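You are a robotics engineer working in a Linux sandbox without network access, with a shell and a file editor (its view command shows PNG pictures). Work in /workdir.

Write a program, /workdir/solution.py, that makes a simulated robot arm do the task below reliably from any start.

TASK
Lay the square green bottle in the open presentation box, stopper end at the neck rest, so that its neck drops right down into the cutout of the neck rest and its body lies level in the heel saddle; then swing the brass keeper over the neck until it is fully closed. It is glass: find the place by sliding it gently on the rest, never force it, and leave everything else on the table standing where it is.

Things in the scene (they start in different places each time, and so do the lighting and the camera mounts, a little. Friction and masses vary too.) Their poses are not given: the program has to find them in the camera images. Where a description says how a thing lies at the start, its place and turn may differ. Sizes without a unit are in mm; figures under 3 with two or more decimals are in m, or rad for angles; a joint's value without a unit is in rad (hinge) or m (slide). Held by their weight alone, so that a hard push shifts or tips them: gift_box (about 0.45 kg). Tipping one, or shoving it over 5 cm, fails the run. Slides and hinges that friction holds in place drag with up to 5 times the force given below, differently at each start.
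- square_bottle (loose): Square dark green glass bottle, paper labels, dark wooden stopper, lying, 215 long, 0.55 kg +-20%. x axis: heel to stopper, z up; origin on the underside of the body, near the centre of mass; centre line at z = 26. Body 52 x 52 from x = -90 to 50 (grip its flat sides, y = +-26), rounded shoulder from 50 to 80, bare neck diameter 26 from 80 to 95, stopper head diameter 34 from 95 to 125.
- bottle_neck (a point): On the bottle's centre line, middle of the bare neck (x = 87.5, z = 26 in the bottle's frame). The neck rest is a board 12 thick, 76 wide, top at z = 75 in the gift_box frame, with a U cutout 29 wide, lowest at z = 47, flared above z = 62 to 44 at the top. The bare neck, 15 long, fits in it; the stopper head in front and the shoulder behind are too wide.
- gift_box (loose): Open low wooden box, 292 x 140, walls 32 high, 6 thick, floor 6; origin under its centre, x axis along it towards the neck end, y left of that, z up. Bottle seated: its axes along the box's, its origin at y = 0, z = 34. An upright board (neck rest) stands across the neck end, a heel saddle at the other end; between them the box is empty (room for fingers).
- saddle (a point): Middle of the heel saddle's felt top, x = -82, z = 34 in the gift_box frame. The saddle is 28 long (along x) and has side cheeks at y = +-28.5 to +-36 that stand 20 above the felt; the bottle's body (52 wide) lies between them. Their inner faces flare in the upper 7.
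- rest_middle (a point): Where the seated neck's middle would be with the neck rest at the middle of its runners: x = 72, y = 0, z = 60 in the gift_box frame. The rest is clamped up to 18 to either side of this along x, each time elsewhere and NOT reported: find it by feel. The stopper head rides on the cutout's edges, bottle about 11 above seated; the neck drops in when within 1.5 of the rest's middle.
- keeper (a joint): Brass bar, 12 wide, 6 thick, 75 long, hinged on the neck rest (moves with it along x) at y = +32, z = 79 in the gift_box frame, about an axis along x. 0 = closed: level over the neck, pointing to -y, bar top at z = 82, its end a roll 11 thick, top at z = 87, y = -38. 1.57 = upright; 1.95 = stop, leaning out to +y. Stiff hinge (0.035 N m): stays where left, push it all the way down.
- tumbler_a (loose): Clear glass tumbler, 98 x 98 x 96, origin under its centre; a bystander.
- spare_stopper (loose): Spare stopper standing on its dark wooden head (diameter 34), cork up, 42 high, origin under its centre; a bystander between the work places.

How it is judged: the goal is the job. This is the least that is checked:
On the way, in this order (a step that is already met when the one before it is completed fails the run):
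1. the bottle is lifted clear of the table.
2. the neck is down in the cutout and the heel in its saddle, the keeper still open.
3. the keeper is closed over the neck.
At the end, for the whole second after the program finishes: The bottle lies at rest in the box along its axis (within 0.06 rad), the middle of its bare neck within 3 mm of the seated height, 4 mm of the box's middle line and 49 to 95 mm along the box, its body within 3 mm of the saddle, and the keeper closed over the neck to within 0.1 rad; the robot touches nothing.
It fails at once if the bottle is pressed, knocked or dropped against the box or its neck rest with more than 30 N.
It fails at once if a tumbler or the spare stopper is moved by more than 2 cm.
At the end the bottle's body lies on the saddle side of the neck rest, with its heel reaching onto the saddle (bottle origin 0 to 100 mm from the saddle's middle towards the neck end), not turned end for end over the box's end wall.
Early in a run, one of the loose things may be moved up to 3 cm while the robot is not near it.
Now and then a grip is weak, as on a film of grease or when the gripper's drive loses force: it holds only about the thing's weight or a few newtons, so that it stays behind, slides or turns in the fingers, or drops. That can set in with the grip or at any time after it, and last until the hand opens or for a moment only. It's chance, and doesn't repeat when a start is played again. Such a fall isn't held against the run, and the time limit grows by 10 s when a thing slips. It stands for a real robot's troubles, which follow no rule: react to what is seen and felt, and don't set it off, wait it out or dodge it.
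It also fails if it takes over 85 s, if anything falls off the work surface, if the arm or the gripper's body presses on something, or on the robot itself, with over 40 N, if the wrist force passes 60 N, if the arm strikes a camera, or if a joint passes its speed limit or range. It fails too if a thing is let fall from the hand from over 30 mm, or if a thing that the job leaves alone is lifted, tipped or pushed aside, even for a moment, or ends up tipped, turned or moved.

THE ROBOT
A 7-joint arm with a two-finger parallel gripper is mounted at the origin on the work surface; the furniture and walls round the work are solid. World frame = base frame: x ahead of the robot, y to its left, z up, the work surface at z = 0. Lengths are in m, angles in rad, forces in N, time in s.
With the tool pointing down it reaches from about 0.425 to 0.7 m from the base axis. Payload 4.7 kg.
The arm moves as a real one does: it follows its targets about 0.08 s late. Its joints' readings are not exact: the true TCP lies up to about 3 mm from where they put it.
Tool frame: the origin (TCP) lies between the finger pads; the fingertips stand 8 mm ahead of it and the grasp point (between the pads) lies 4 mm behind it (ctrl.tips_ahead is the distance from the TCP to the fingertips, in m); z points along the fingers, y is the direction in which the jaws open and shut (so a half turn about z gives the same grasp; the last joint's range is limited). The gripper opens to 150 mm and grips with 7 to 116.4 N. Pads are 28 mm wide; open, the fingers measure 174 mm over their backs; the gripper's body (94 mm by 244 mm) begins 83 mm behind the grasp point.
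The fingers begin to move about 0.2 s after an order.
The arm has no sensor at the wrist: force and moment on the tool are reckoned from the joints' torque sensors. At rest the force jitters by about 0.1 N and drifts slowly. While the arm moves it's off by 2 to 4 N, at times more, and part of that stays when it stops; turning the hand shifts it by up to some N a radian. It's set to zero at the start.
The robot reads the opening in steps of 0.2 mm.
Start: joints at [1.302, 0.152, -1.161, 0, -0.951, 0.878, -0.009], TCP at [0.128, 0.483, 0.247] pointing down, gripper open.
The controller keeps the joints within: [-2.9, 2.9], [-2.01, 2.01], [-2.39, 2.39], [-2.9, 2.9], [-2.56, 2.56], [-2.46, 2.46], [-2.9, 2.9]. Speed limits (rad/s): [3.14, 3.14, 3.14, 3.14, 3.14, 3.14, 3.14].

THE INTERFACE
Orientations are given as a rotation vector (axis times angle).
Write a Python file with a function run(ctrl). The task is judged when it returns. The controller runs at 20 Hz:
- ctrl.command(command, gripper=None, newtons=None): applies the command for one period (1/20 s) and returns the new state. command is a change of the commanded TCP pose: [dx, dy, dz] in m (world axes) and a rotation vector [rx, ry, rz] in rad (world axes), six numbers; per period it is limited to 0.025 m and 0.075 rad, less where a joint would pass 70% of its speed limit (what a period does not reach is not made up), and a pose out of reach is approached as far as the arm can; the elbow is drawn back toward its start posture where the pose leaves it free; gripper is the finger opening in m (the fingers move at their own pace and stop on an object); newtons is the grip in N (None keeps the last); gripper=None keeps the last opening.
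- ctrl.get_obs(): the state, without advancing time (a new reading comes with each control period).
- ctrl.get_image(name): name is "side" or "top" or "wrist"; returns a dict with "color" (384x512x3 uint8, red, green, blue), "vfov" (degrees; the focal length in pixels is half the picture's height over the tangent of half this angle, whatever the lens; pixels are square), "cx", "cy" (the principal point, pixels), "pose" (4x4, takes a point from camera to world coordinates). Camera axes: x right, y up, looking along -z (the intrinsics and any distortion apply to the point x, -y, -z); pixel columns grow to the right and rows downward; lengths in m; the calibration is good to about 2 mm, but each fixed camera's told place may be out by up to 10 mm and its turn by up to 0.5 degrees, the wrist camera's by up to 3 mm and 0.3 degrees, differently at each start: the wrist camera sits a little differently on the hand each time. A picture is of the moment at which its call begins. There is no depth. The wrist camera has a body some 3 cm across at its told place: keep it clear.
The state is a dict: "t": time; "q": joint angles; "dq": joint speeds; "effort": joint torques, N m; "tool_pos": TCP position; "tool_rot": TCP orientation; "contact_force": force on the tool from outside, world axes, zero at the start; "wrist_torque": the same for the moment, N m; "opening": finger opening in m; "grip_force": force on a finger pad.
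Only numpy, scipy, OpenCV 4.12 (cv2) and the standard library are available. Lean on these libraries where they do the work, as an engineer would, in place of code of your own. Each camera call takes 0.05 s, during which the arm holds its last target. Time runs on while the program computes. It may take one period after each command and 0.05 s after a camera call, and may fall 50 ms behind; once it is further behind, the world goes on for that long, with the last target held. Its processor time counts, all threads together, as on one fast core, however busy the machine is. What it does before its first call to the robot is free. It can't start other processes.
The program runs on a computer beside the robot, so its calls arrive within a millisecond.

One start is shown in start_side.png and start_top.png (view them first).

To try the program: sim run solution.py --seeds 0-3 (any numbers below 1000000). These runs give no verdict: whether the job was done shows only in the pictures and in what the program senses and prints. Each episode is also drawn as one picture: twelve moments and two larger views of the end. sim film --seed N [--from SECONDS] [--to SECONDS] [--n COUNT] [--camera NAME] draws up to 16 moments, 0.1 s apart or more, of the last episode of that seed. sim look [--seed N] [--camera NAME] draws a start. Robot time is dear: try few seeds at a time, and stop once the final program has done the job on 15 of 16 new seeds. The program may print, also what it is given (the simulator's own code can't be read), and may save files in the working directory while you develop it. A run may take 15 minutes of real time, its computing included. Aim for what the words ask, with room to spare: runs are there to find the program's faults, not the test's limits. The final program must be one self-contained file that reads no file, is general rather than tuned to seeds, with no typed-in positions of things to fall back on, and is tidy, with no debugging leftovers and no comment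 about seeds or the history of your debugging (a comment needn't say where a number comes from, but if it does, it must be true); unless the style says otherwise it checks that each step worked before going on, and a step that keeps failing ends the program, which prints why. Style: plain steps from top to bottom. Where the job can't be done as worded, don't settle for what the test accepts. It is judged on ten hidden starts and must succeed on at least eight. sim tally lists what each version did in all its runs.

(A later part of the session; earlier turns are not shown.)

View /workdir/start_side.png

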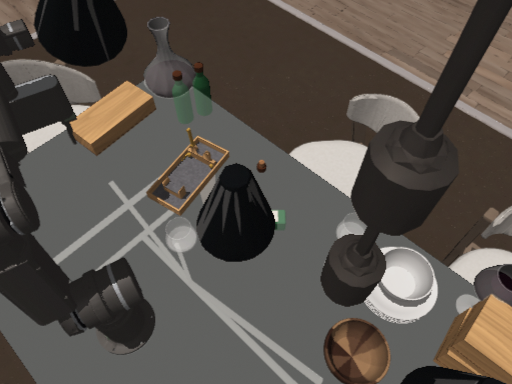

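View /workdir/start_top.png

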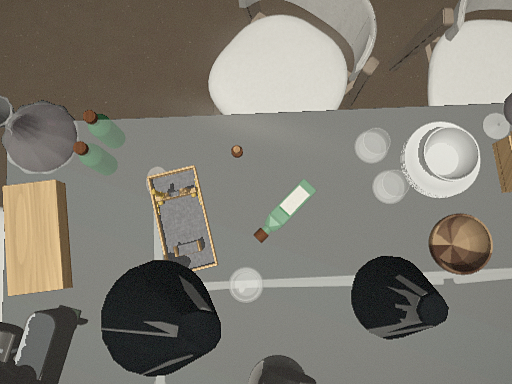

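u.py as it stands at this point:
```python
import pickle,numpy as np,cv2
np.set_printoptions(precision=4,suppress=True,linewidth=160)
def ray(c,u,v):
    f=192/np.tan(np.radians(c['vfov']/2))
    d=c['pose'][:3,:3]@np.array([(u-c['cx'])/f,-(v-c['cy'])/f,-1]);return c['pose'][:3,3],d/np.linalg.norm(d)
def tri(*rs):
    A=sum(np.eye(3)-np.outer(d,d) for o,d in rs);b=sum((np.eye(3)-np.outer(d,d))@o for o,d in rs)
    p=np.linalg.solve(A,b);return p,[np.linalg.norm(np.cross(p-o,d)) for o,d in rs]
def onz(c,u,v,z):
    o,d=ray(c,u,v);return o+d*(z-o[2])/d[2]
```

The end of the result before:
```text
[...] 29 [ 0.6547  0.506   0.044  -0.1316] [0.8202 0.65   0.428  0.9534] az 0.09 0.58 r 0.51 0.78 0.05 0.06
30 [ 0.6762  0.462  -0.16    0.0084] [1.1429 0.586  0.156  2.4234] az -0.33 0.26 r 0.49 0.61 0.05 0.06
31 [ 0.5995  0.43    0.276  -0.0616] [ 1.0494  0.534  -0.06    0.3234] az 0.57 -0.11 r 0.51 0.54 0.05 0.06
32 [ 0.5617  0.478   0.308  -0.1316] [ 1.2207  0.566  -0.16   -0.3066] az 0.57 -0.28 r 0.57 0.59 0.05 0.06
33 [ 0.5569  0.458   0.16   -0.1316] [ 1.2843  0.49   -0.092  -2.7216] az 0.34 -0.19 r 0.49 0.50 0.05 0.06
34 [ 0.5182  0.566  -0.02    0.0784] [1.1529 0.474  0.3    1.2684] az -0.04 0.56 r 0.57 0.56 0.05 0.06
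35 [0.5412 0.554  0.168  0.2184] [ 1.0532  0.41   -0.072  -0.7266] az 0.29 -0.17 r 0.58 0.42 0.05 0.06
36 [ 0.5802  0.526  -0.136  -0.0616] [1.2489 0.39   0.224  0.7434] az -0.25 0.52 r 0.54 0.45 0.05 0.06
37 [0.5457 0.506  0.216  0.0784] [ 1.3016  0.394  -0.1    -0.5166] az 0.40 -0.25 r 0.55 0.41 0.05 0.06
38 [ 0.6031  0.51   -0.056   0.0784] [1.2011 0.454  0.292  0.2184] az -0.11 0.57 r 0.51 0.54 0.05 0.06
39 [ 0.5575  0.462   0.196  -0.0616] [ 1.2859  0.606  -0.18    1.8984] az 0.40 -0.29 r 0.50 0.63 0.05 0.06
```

```bash
cd /workdir; cat > p2.py <<'E'
exec(open('/workdir/vis.py').read())
import pickle
def down(yaw): return Rot.from_euler('z',yaw+np.pi)*Rot.from_euler('x',np.pi)
def run(ctrl):
    np.set_printoptions(precision=3,suppress=True,linewidth=150)
    D=[];LOG=[]
    o=ctrl.get_obs();S={'p':o['tool_pos'].copy(),'R':Rot.from_rotvec(o['tool_rot'])}
    def step(c=np.zeros(6),**k):
        o=ctrl.command(c,**k);S['p']=S['p']+c[:3];S['R']=Rot.from_rotvec(c[3:])*S['R'];o['cmd']=S['p'].copy();LOG.append(o);return o
    def move(p,yaw,v=0.3,w=12):
        d=np.array(p)-S['p'];r=(down(yaw)*S['R'].inv()).as_rotvec()
        n=int(max(np.linalg.norm(d)/v*20*1.5,np.linalg.norm(r)/0.07*1.5,6))+1
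        s=np.linspace(0,1,n+1);s=3*s**2-2*s**3
        for ds in np.diff(s): step(np.r_[d,r]*ds)
        for i in range(w): o=step()
        print('err',o['t'],(np.array(p)-o['tool_pos'])*1000,o['contact_force'],o['wrist_torque'])
    def snap(n='wrist'):
        c=ctrl.get_image(n);c['obs']=ctrl.get_obs();D.append(c);return View(c,n=='wrist')
    try:
        v=snap('top');snap('side');_,bx,by,yb=spot_box(v);_,ox,oy,yo=spot_bottle(v)
        e=np.array([np.cos(yo),np.sin(yo),0])
        move([.5,.25,.22],.4,w=0)
        move([bx,by,.2],yb);snap();snap('top');snap('side')
        move(np.array([ox,oy,.2])-.08*e,yo);v=snap()
        _,ox,oy,yo=search(v,.035,[(np.clip((v.green-.02)/.04,0,1), glass_template),(np.clip((v.brown-.06)/.08,0,1), head_template)],(ox,oy),.05,yo+np.arange(-.3,.3,.02));print(ox,oy,yo)
        e=np.array([np.cos(yo),np.sin(yo),0])
        step(gripper=.09)
        move(np.array([ox,oy,.1])-.06*e,yo);snap()
        move([ox,oy,.1],yo,w=0)
        move([ox,oy,.022],yo);snap()
        step(gripper=.03,newtons=40)
        for i in range(25):step()
        snap()
        move([ox,oy,.05],yo);snap()
        move([ox,oy,.2],yo);snap()
        move([bx,by,.2],yb);snap()
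        move([bx-.02,by,.11],yb);snap();snap('top');snap('side')
        for i in range(40): step(np.array([0,0,-.00025,0,0,0]))
        for i in range(10): step()
        for i in range(40): step(np.array([.00025,0,0,0,0,0]))
        for i in range(10): step()
        snap()
    finally:
        pickle.dump((D,LOG),open('d/p2.pkl','wb'))
E
sim run p2.py --seeds 39; cat > mont.py <<'E'
import sys,pickle,cv2,numpy as np
D=pickle.load(open(sys.argv[1],'rb'))[0]
im=[cv2.putText(d['color'][...,::-1].copy(),str(i),(3,15),0,.5,(0,255,255)) for i,d in enumerate(D)]
while len(im)%4: im.append(im[0]*0)
cv2.imwrite('m.png',np.vstack([np.hstack(im[i:i+4]) for i in range(0,len(im),4)]))
E
python3 mont.py d/p2.pkl
```

View /workdir/m.png

```text
seed 39: stopped at 2.42 s: the program stopped with an error, or used up its computing time (2.42 s, 0.12 s of it while the program computed)
  peaks (forces smoothed over 0.04 s; joint_speed as a share of its limit): {'wrist_N': 3.29, 'joint_speed': 0.19}
  printed:
    Traceback (most recent call last):
      File "/workdir/p2.py", line 22, in run
        move([.5,.25,.22],.4,w=0)
        ~~~~^^^^^^^^^^^^^^^^^^^^^
      File "/workdir/p2.py", line 16, in move
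        print('err',o['t'],(np.array(p)-o['tool_pos'])*1000,o['contact_force'],o['wrist_torque'])
                    ^
    UnboundLocalError: cannot access local variable 'o' where it is not associated with a value
seed 39 drawn, picture: /workdir/pics/film_3_39.png
1 run
```

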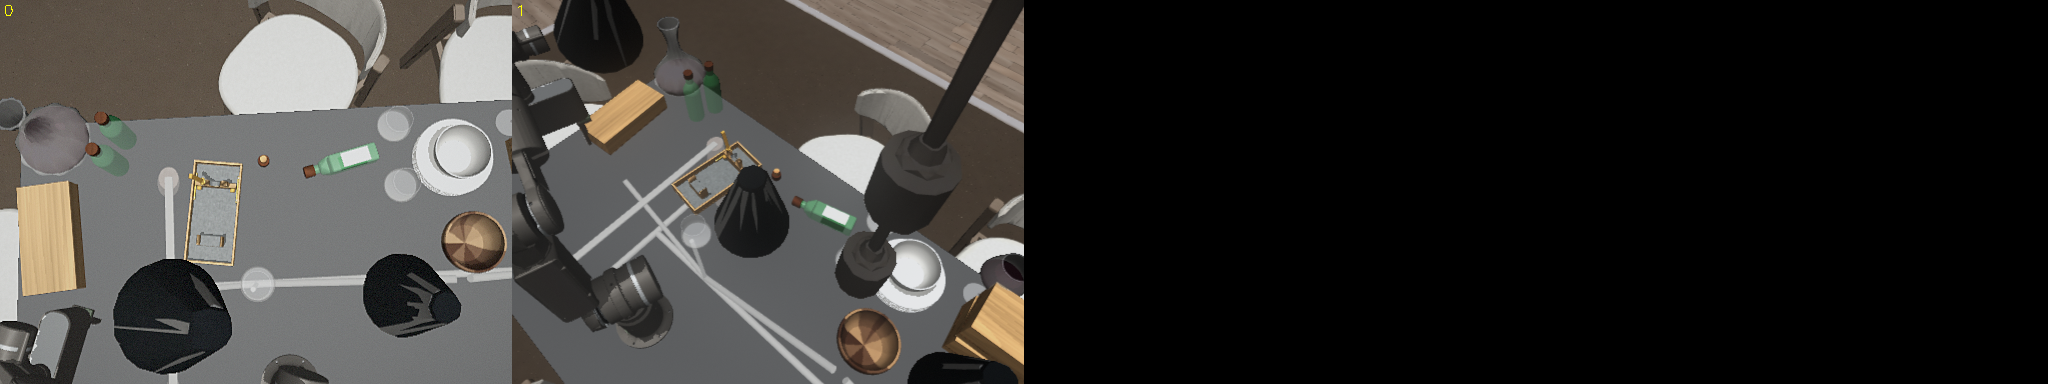

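```bash
cd /workdir; cp d/p2.pkl d/s39.pkl; sed -i 's/        for i in range(w): o=step()/        for i in range(w): step()\n        o=LOG[-1]/' p2.py; sim run p2.py --seeds 30;python3 mont.py d/p2.pkl
```

View /workdir/m.png

```text
seed 30: ran (25.75 s, 0.15 s of it while the program computed)
  peaks (forces smoothed over 0.04 s; joint_speed as a share of its limit): {'wrist_N': 10.34, 'joint_speed': 0.35}
  printed:
    err 2.45 [-0.818 -1.797 -3.619] [ 0.552  0.887 -0.777] [-0.012  0.     0.027]
    err 5.15 [-2.085 -2.121 -3.875] [ 0.271  0.749 -0.174] [-0.01   0.086  0.064]
    err 8.45 [-2.907 -3.383 -3.735] [0.021 0.382 0.079] [-0.063 -0.001  0.03 ]
    0.5940000000000001 0.168 2.443407346410207
    err 9.7 [-3.781 -0.737 -4.477] [-2.42  -0.618  1.644] [ 0.226 -0.386  0.251]
    err 10.1 [-6.074  1.571  0.309] [-1.907 -2.185 -0.817] [-0.207 -0.076  0.126]
    err 11.1 [-1.819 -1.968 -3.468] [-1.356 -1.355 -1.145] [-0.091  0.051 -0.006]
    err 13.45 [-2.747 -2.992 -4.329] [-1.501 -1.03  -6.614] [-0.036  0.008  0.053]
    err 14.9 [-0.852 -2.463 -5.545] [-1.173  0.308 -5.82 ] [-0.02  -0.114  0.218]
    err 18.1 [-2.285 -2.359 -3.953] [ 1.528  1.075 -5.821] [-0.101  0.138  0.315]
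    err 19.25 [-1.143 -2.876 -4.035] [ 1.112 -0.395 -6.787] [0.083 0.003 0.14 ]
seed 30 drawn, picture: /workdir/pics/film_4_30.png
1 run
```

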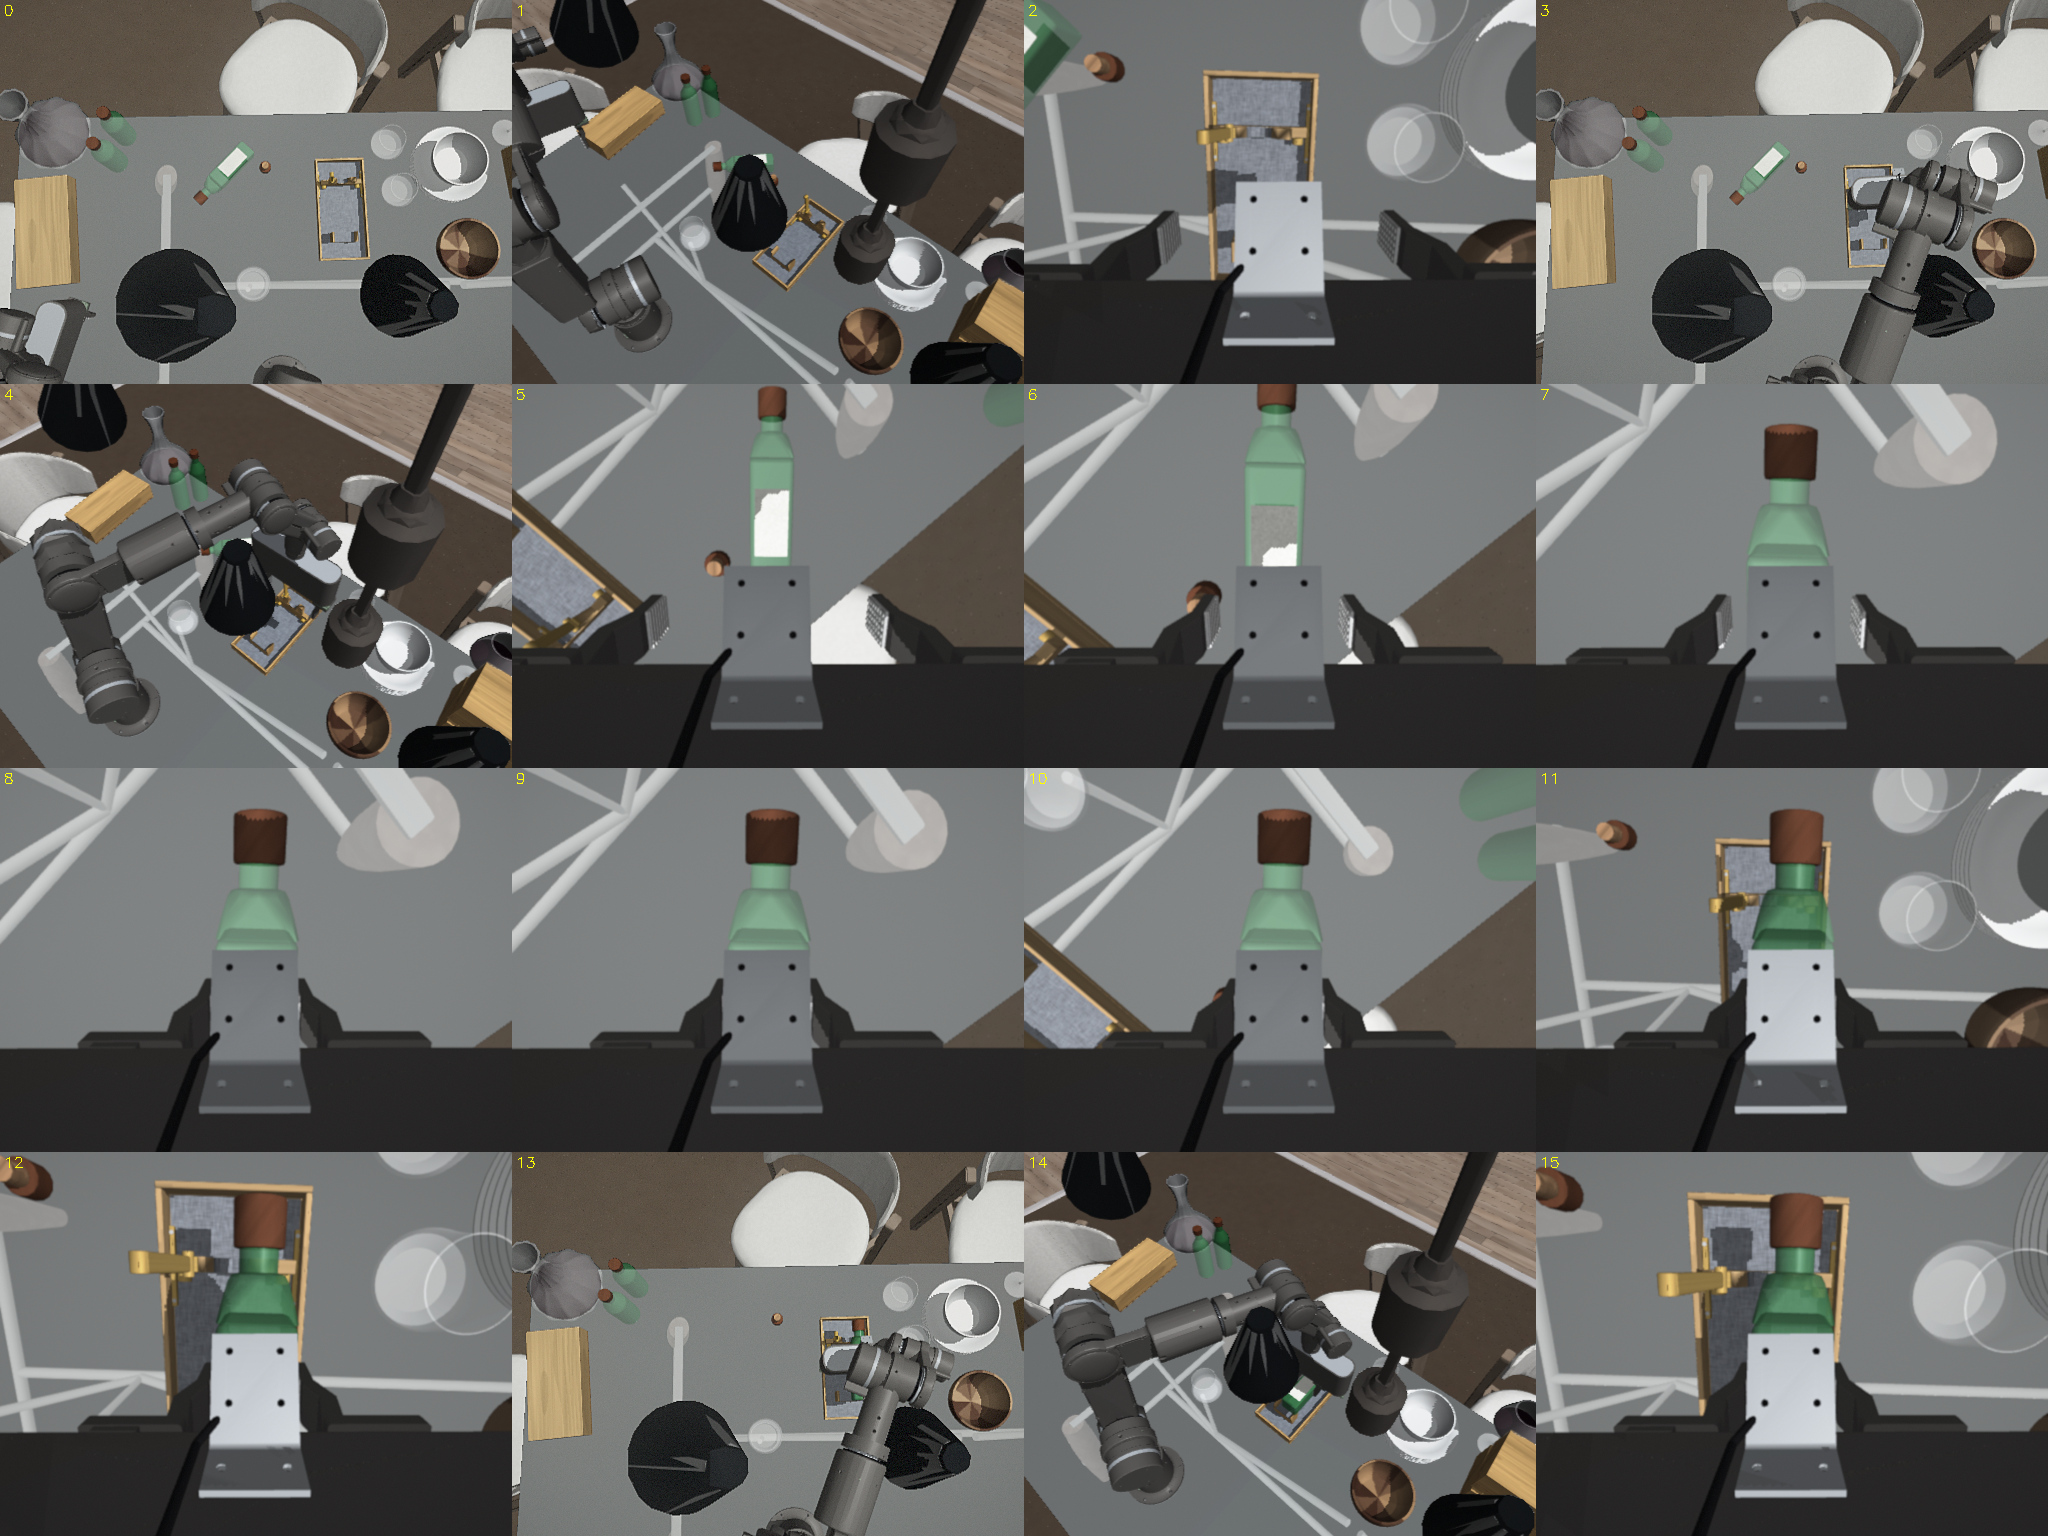

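```bash
cd /workdir; cat >> u.py <<'E'
def plot(t,rows,fn='m.png',W=1600,H=230):
    out=[]
    for name,Y in rows:
        Y=np.asarray(Y).reshape(len(t),-1);im=np.full((H,W,3),255,np.uint8);lo,hi=Y.min(),Y.max()+1e-9
        X=(t-t[0])/(t[-1]-t[0])*(W-70)+60
        for k in range(int(t[0])+1,int(t[-1])+1):
            x=int((k-t[0])/(t[-1]-t[0])*(W-70)+60);cv2.line(im,(x,0),(x,H),(225,)*3);cv2.putText(im,str(k),(x,H-3),0,.4,0)
        for g in np.linspace(lo,hi,5):
            y=int(H-15-(g-lo)/(hi-lo)*(H-30));cv2.line(im,(60,y),(W,y),(225,)*3);cv2.putText(im,'%.2f'%g,(0,y),0,.4,0)
        for j in range(Y.shape[1]):
            cv2.polylines(im,[np.c_[X,H-15-(Y[:,j]-lo)/(hi-lo)*(H-30)].astype(np.int32)],False,[(0,0,255),(0,160,0),(255,0,0),(0,0,0),(0,150,200),(200,0,200),(150,150,0)][j])
        cv2.putText(im,name,(70,14),0,.5,0);out.append(im)
    cv2.imwrite(fn,np.vstack(out))
E
python3 -c "
from u import *
from scipy.spatial.transform import Rotation as R
D,L=pickle.load(open('d/p2.pkl','rb'))
g=lambda k:np.array([o[k] for o in L]);t=g('t')
plot(t,[('cmd',g('cmd')),('err',np.clip((g('tool_pos')-g('cmd'))*1e3,-8,8)),('F',g('contact_force')),('M',g('wrist_torque')),('open',g('opening')*1e3),('gf',g('grip_force'))])
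for d in D:
  if d['vfov']>60:
    T=np.eye(4);T[:3,:3]=R.from_rotvec(d['obs']['tool_rot']).as_matrix();T[:3,3]=d['obs']['tool_pos'];X=np.linalg.inv(T)@d['pose'];print(X[:3,3],R.from_matrix(X[:3,:3]).as_rotvec(),T[:3,2],d['cx'],d['cy'],d['vfov'],d.keys())
print(g('tool_pos')[-10:]*1e3, g('opening')[240:260])
"
```

View /workdir/m.png

```text
[-0.0827 -0.0009 -0.1944] [ 2.0822 -2.0816 -0.2739] [ 0.0146 -0.0034 -0.9999] 255.73799317535125 188.19943195345303 67.49337121333818 dict_keys(['color', 'vfov', 'cx', 'cy', 'pose', 'obs'])
[-0.0828 -0.0008 -0.1944] [ 2.0817 -2.0821 -0.2737] [-0.0074  0.0145 -0.9999] 255.73799317535125 188.19943195345303 67.49337121333818 dict_keys(['color', 'vfov', 'cx', 'cy', 'pose', 'obs'])
[-0.0824 -0.0005 -0.1945] [ 2.0826 -2.0812 -0.2738] [-0.0056  0.0132 -0.9999] 255.73799317535125 188.19943195345303 67.49337121333818 dict_keys(['color', 'vfov', 'cx', 'cy', 'pose', 'obs'])
[-0.0827 -0.0007 -0.1944] [ 2.0812 -2.0818 -0.2735] [-0.0089  0.0115 -0.9999] 255.73799317535125 188.19943195345303 67.49337121333818 dict_keys(['color', 'vfov', 'cx', 'cy', 'pose', 'obs'])
[-0.0828 -0.0008 -0.1944] [ 2.082  -2.0819 -0.2736] [-0.0078  0.0132 -0.9999] 255.73799317535125 188.19943195345303 67.49337121333818 dict_keys(['color', 'vfov', 'cx', 'cy', 'pose', 'obs'])
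[-0.0827 -0.0008 -0.1944] [ 2.0818 -2.082  -0.2739] [-0.0075  0.0134 -0.9999] 255.73799317535125 188.19943195345303 67.49337121333818 dict_keys(['color', 'vfov', 'cx', 'cy', 'pose', 'obs'])
[-0.0828 -0.0008 -0.1947] [ 2.0819 -2.082  -0.275 ] [-0.0107  0.0122 -0.9999] 255.73799317535125 188.19943195345303 67.49337121333818 dict_keys(['color', 'vfov', 'cx', 'cy', 'pose', 'obs'])
[-0.0827 -0.0008 -0.1944] [ 2.0819 -2.082  -0.2739] [ 0.0148 -0.0035 -0.9999] 255.73799317535125 188.19943195345303 67.49337121333818 dict_keys(['color', 'vfov', 'cx', 'cy', 'pose', 'obs'])
[-0.0826 -0.0007 -0.1942] [ 2.0812 -2.0815 -0.2742] [ 0.0126 -0.0029 -0.9999] 255.73799317535125 188.19943195345303 67.49337121333818 dict_keys(['color', 'vfov', 'cx', 'cy', 'pose', 'obs'])
[-0.0827 -0.0008 -0.1944] [ 2.0819 -2.082  -0.2739] [ 0.015  -0.0027 -0.9999] 255.73799317535125 188.19943195345303 67.49337121333818 dict_keys(['color', 'vfov', 'cx', 'cy', 'pose', 'obs'])
[[ 474.343  -165.138   103.8787]
 [ 474.4785 -165.1495  103.8877]
 [ 474.4486 -165.1461  103.9049]
 [ 474.4212 -165.1309  103.8862]
 [ 474.4259 -165.1321  103.8906]
 [ 474.4398 -165.1376  103.9058]
 [ 474.4265 -165.131   103.8969]
 [ 474.4223 -165.1292  103.8911]
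 [ 474.43   -165.1443  103.8941]
 [ 474.4302 -165.1378  103.8942]] [0.0522 0.0522 0.0522 0.0522 0.0522 0.0522 0.0522 0.0522 0.0522 0.0522 0.0522 0.0522 0.0522 0.0522 0.0522 0.0522 0.0522 0.0522 0.0522 0.0522]
```

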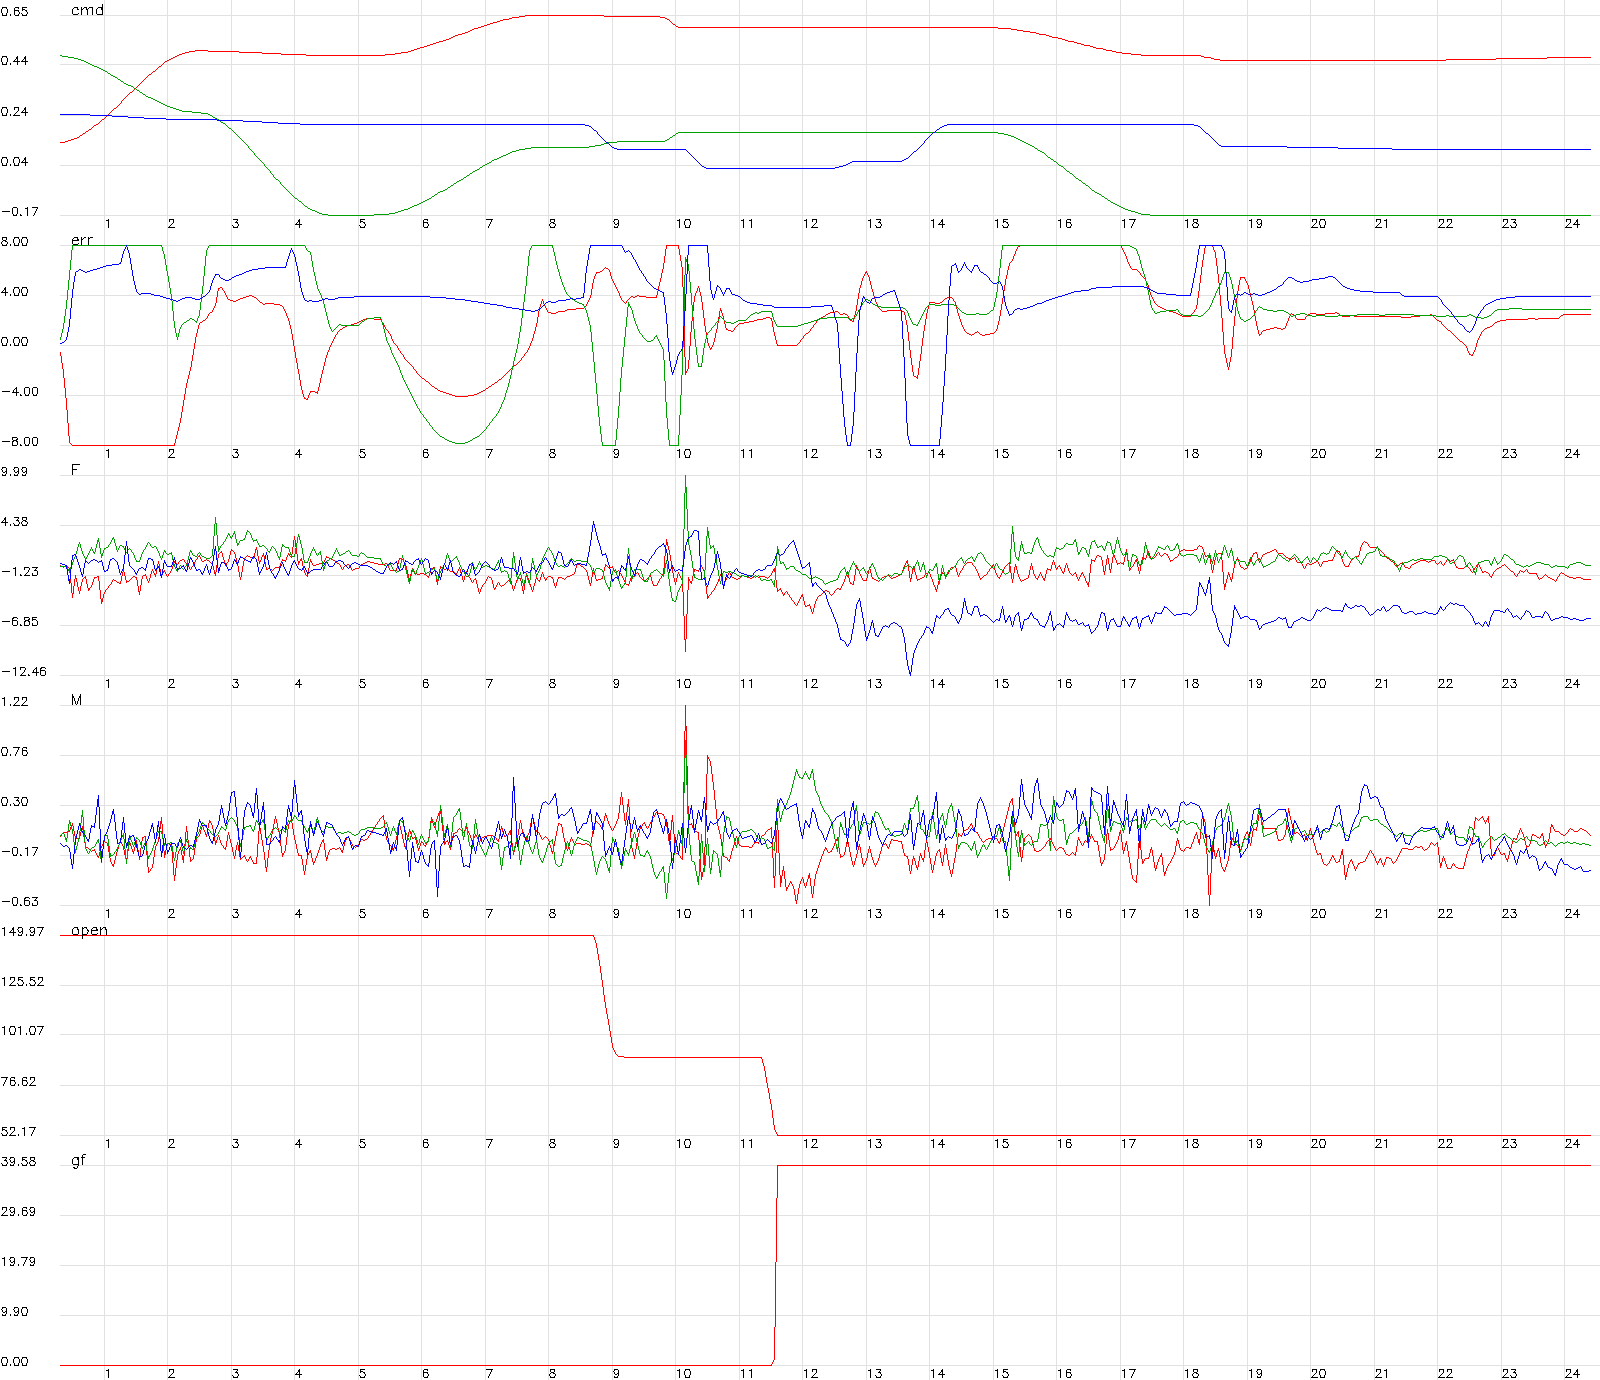

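```bash
cd /workdir; python3 -c "
from u import *
D,L=pickle.load(open('d/p2.pkl','rb'))
z=lambda i,x0:cv2.resize(D[i]['color'][0:200,x0:x0+200,::-1],None,fx=3,fy=3,interpolation=cv2.INTER_CUBIC)
cv2.imwrite('m.png',np.vstack([np.hstack([z(2,140),z(5,160),z(6,160)]),np.hstack([z(8,160),z(12,120),z(15,120)])]))
"
```

View /workdir/m.png

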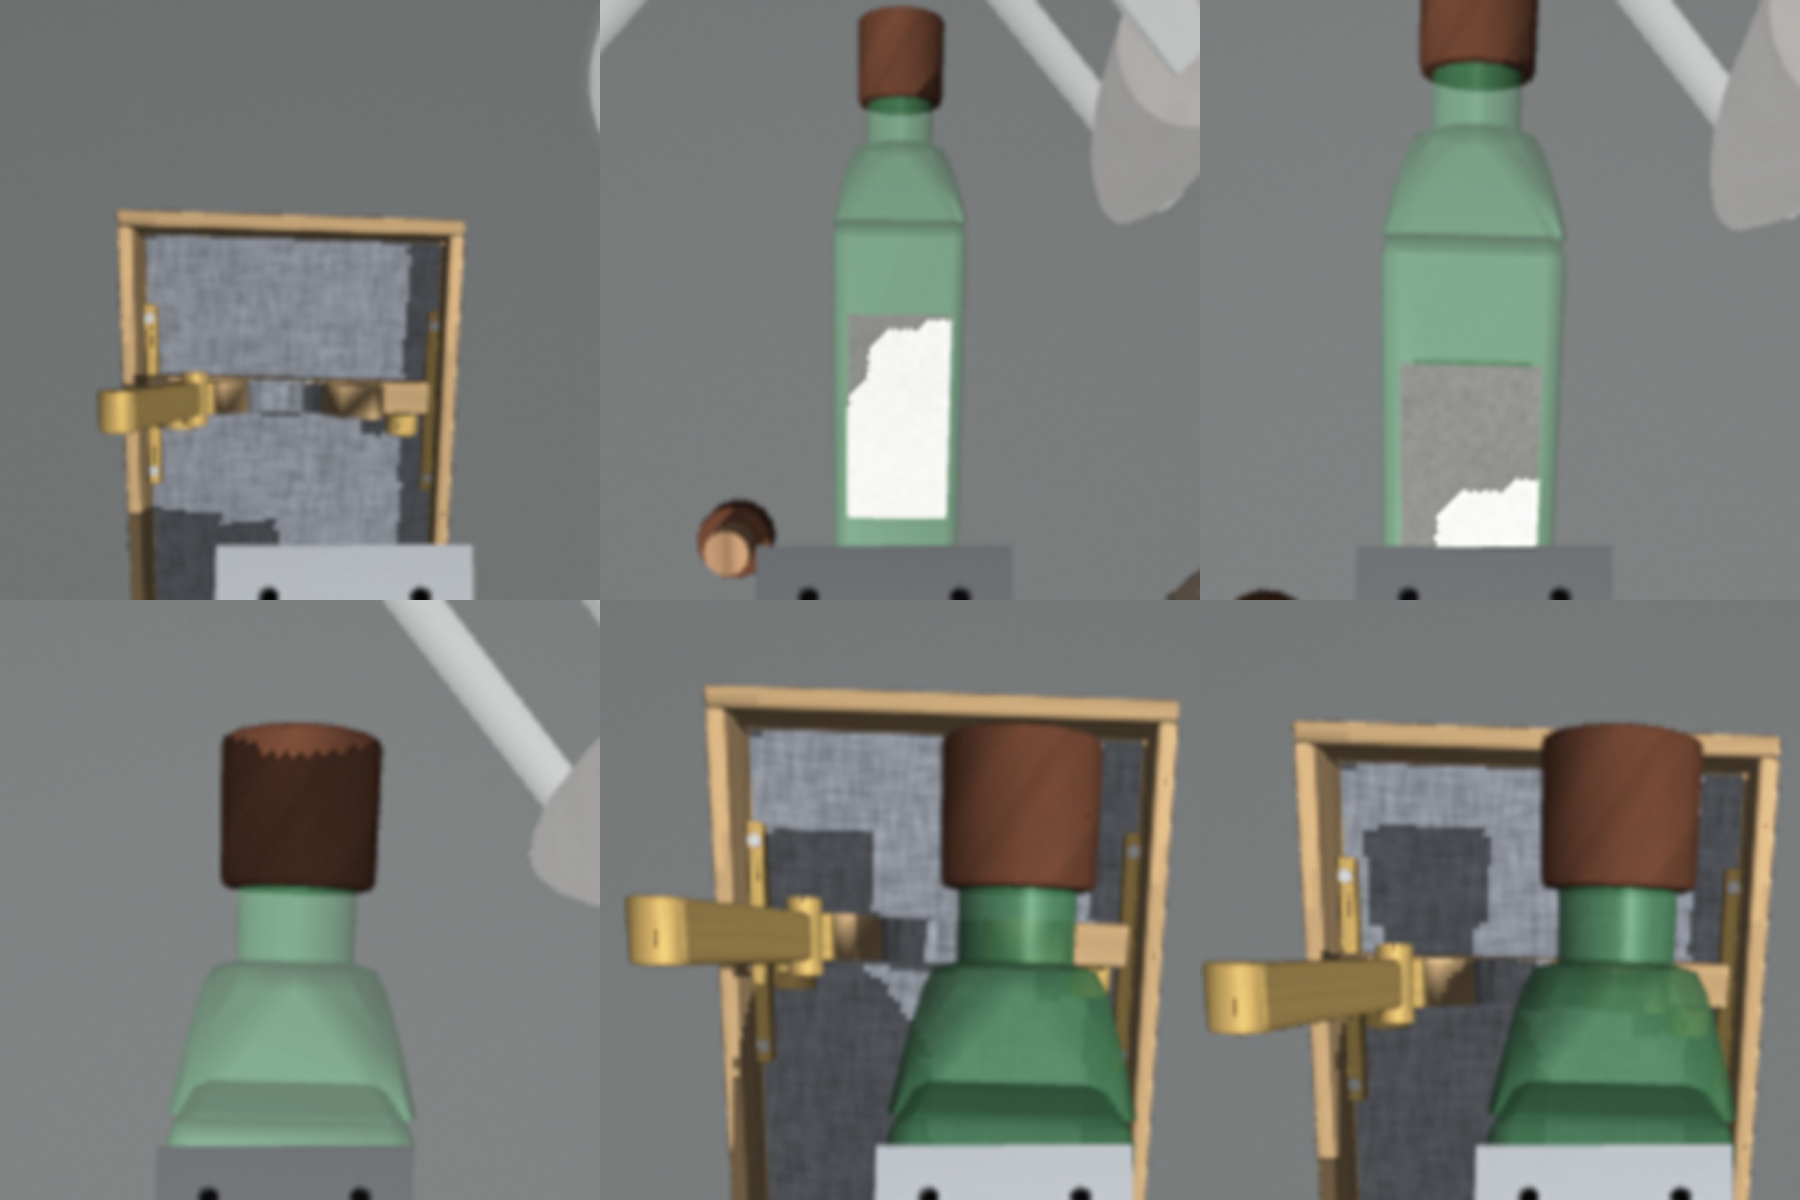

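```bash
cd /workdir; python3 -c "
from u import *
D,L=pickle.load(open('d/p2.pkl','rb'))
g=lambda k:np.array([o[k] for o in L]);q=g('q');p=g('tool_pos')
a=np.c_[q[:,1],q[:,1]-q[:,2],q[:,1]-q[:,2]-q[:,4],q[:,1]-q[:,2]-q[:,4]+q[:,5]]
r=p[:,0]*np.cos(q[:,0])+p[:,1]*np.sin(q[:,0]);lat=-p[:,0]*np.sin(q[:,0])+p[:,1]*np.cos(q[:,0]);print(lat.mean(),lat.std())
A=np.vstack([np.c_[np.sin(a),0*r],np.c_[np.cos(a),1+0*r]]);x,res,*_=np.linalg.lstsq(A,np.r_[r,p[:,2]],rcond=None);print(x,res)
for i in (95,-1,215):
  print(p[i],np.cumsum(x[:4]*np.sin(a[i])),x[4]+np.cumsum(x[:4]*np.cos(a[i])))
ims=[D[0],D[1],D[13],D[14]]
cv2.imwrite('m.png',np.vstack([np.hstack([cv2.resize(d['color'][...,::-1],None,fx=2,fy=2,interpolation=cv2.INTER_CUBIC) for d in ims[i:i+2]]) for i in (0,2)]))
"
```

View /workdir/m.png

```text
0.00748467144550716 0.0031431547983618783
[0.3416 0.3724 0.1148 0.3545 0.2414] [0.]
[ 0.4839 -0.1662  0.2039] [0.0557 0.4233 0.5064 0.5116] [0.5785 0.6376 0.5584 0.2039]
[ 0.4744 -0.1651  0.1039] [0.0575 0.4288 0.497  0.5023] [0.5782 0.5507 0.4584 0.1039]
[0.5961 0.1707 0.0252] [0.182  0.5492 0.6217 0.6199] [0.5306 0.4687 0.3798 0.0252]
```

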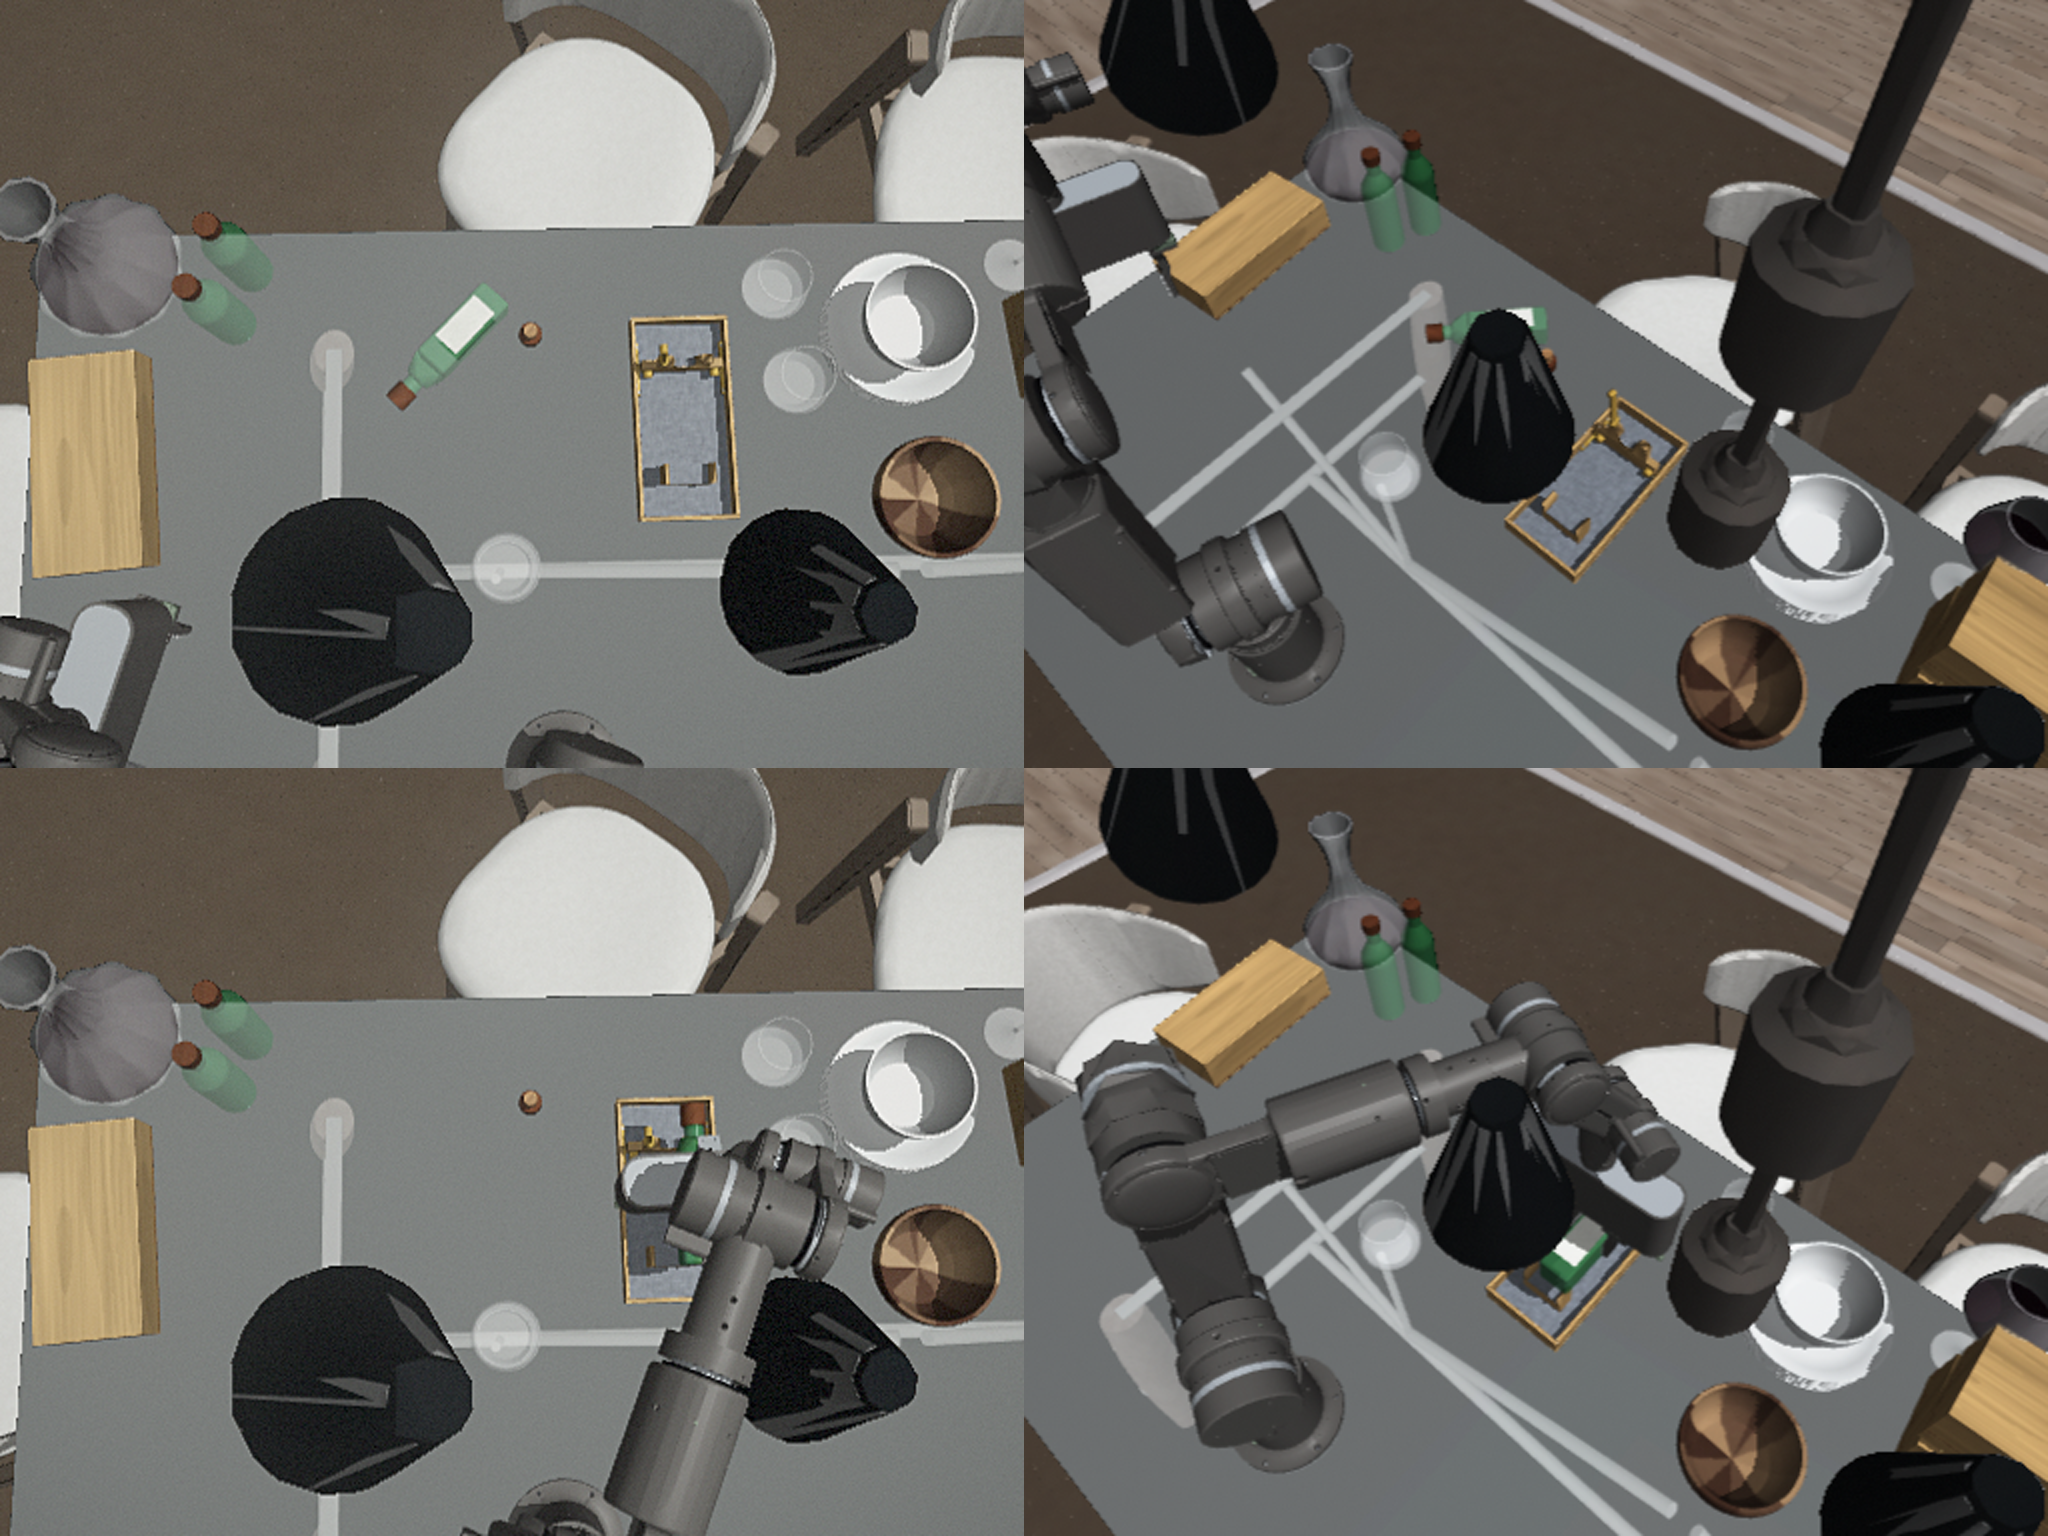

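```bash
cd /workdir; python3 -c "
from u import *
D,L=pickle.load(open('d/p2.pkl','rb'));t,s=D[0],D[1]
T=lambda a,b:tri(ray(t,a[0]/2,a[1]/2),ray(s,(b[0]-1024)/2,b[1]/2))
print('cap1',T((186,286),(1371,155)),'cap2',T((205,224),(1411,137)))
print('lamp top',T((887,612),(1497,334)),'rim',T((803,592),(1499,432)))
f=483;print(83/2/f*(1.37-.5), 30/2/f*(1.37-.65))
print('glass',onz(t,795/2,381/2,0),onz(t,772/2,289/2,0),[onz(t,810/2,375/2,z) for z in (.06,.1)])
print('block',onz(t,150/2,352/2,.0),onz(t,158/2,562/2,0),T((137,352),(1315,218)))
print('tumbler',onz(t,505/2,568/2,.05),'edge',onz(t,250,115,0))
print(np.array([o['q'] for o in L])[[95,-1,215]],L[-1]['tool_pos'])
"
```

```text
cap1 (array([0.6066, 0.4724, 0.2371]), [np.float64(0.0041256440464442126), np.float64(0.004125644046444304)]) cap2 (array([0.6849, 0.455 , 0.238 ]), [np.float64(0.0032832110068366865), np.float64(0.0032832110068368057)])
lamp top (array([ 0.2627, -0.2052,  0.6779]), [np.float64(0.003595189997846193), np.float64(0.0035951899978463567)]) rim (array([ 0.2666, -0.1941,  0.5081]), [np.float64(0.0028095489165672442), np.float64(0.0028095489165673062)])
0.07475155279503107 0.02236024844720497
glass [ 0.54   -0.3366  0.    ] [ 0.6772 -0.3062  0.    ] [array([ 0.5388, -0.3405,  0.06  ]), array([ 0.5318, -0.3284,  0.1   ])]
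block [0.5638 0.6043 0.    ] [0.2632 0.5686 0.    ] (array([0.5498, 0.6123, 0.0356]), [np.float64(0.007866265509401173), np.float64(0.007866265509401154)])
tumbler [0.266  0.0789 0.05  ] edge [0.7595 0.098  0.    ]
[[-0.3413  0.1637 -1.2478  0.0017 -0.921   0.7943 -0.4173]
 [-0.3464  0.169  -1.4756  0.0025 -0.8611  0.6209 -0.4244]
 [ 0.2615  0.5618 -1.1758  0.0144 -0.7199  0.6891 -2.1838]] [ 0.4744 -0.1651  0.1039]
```

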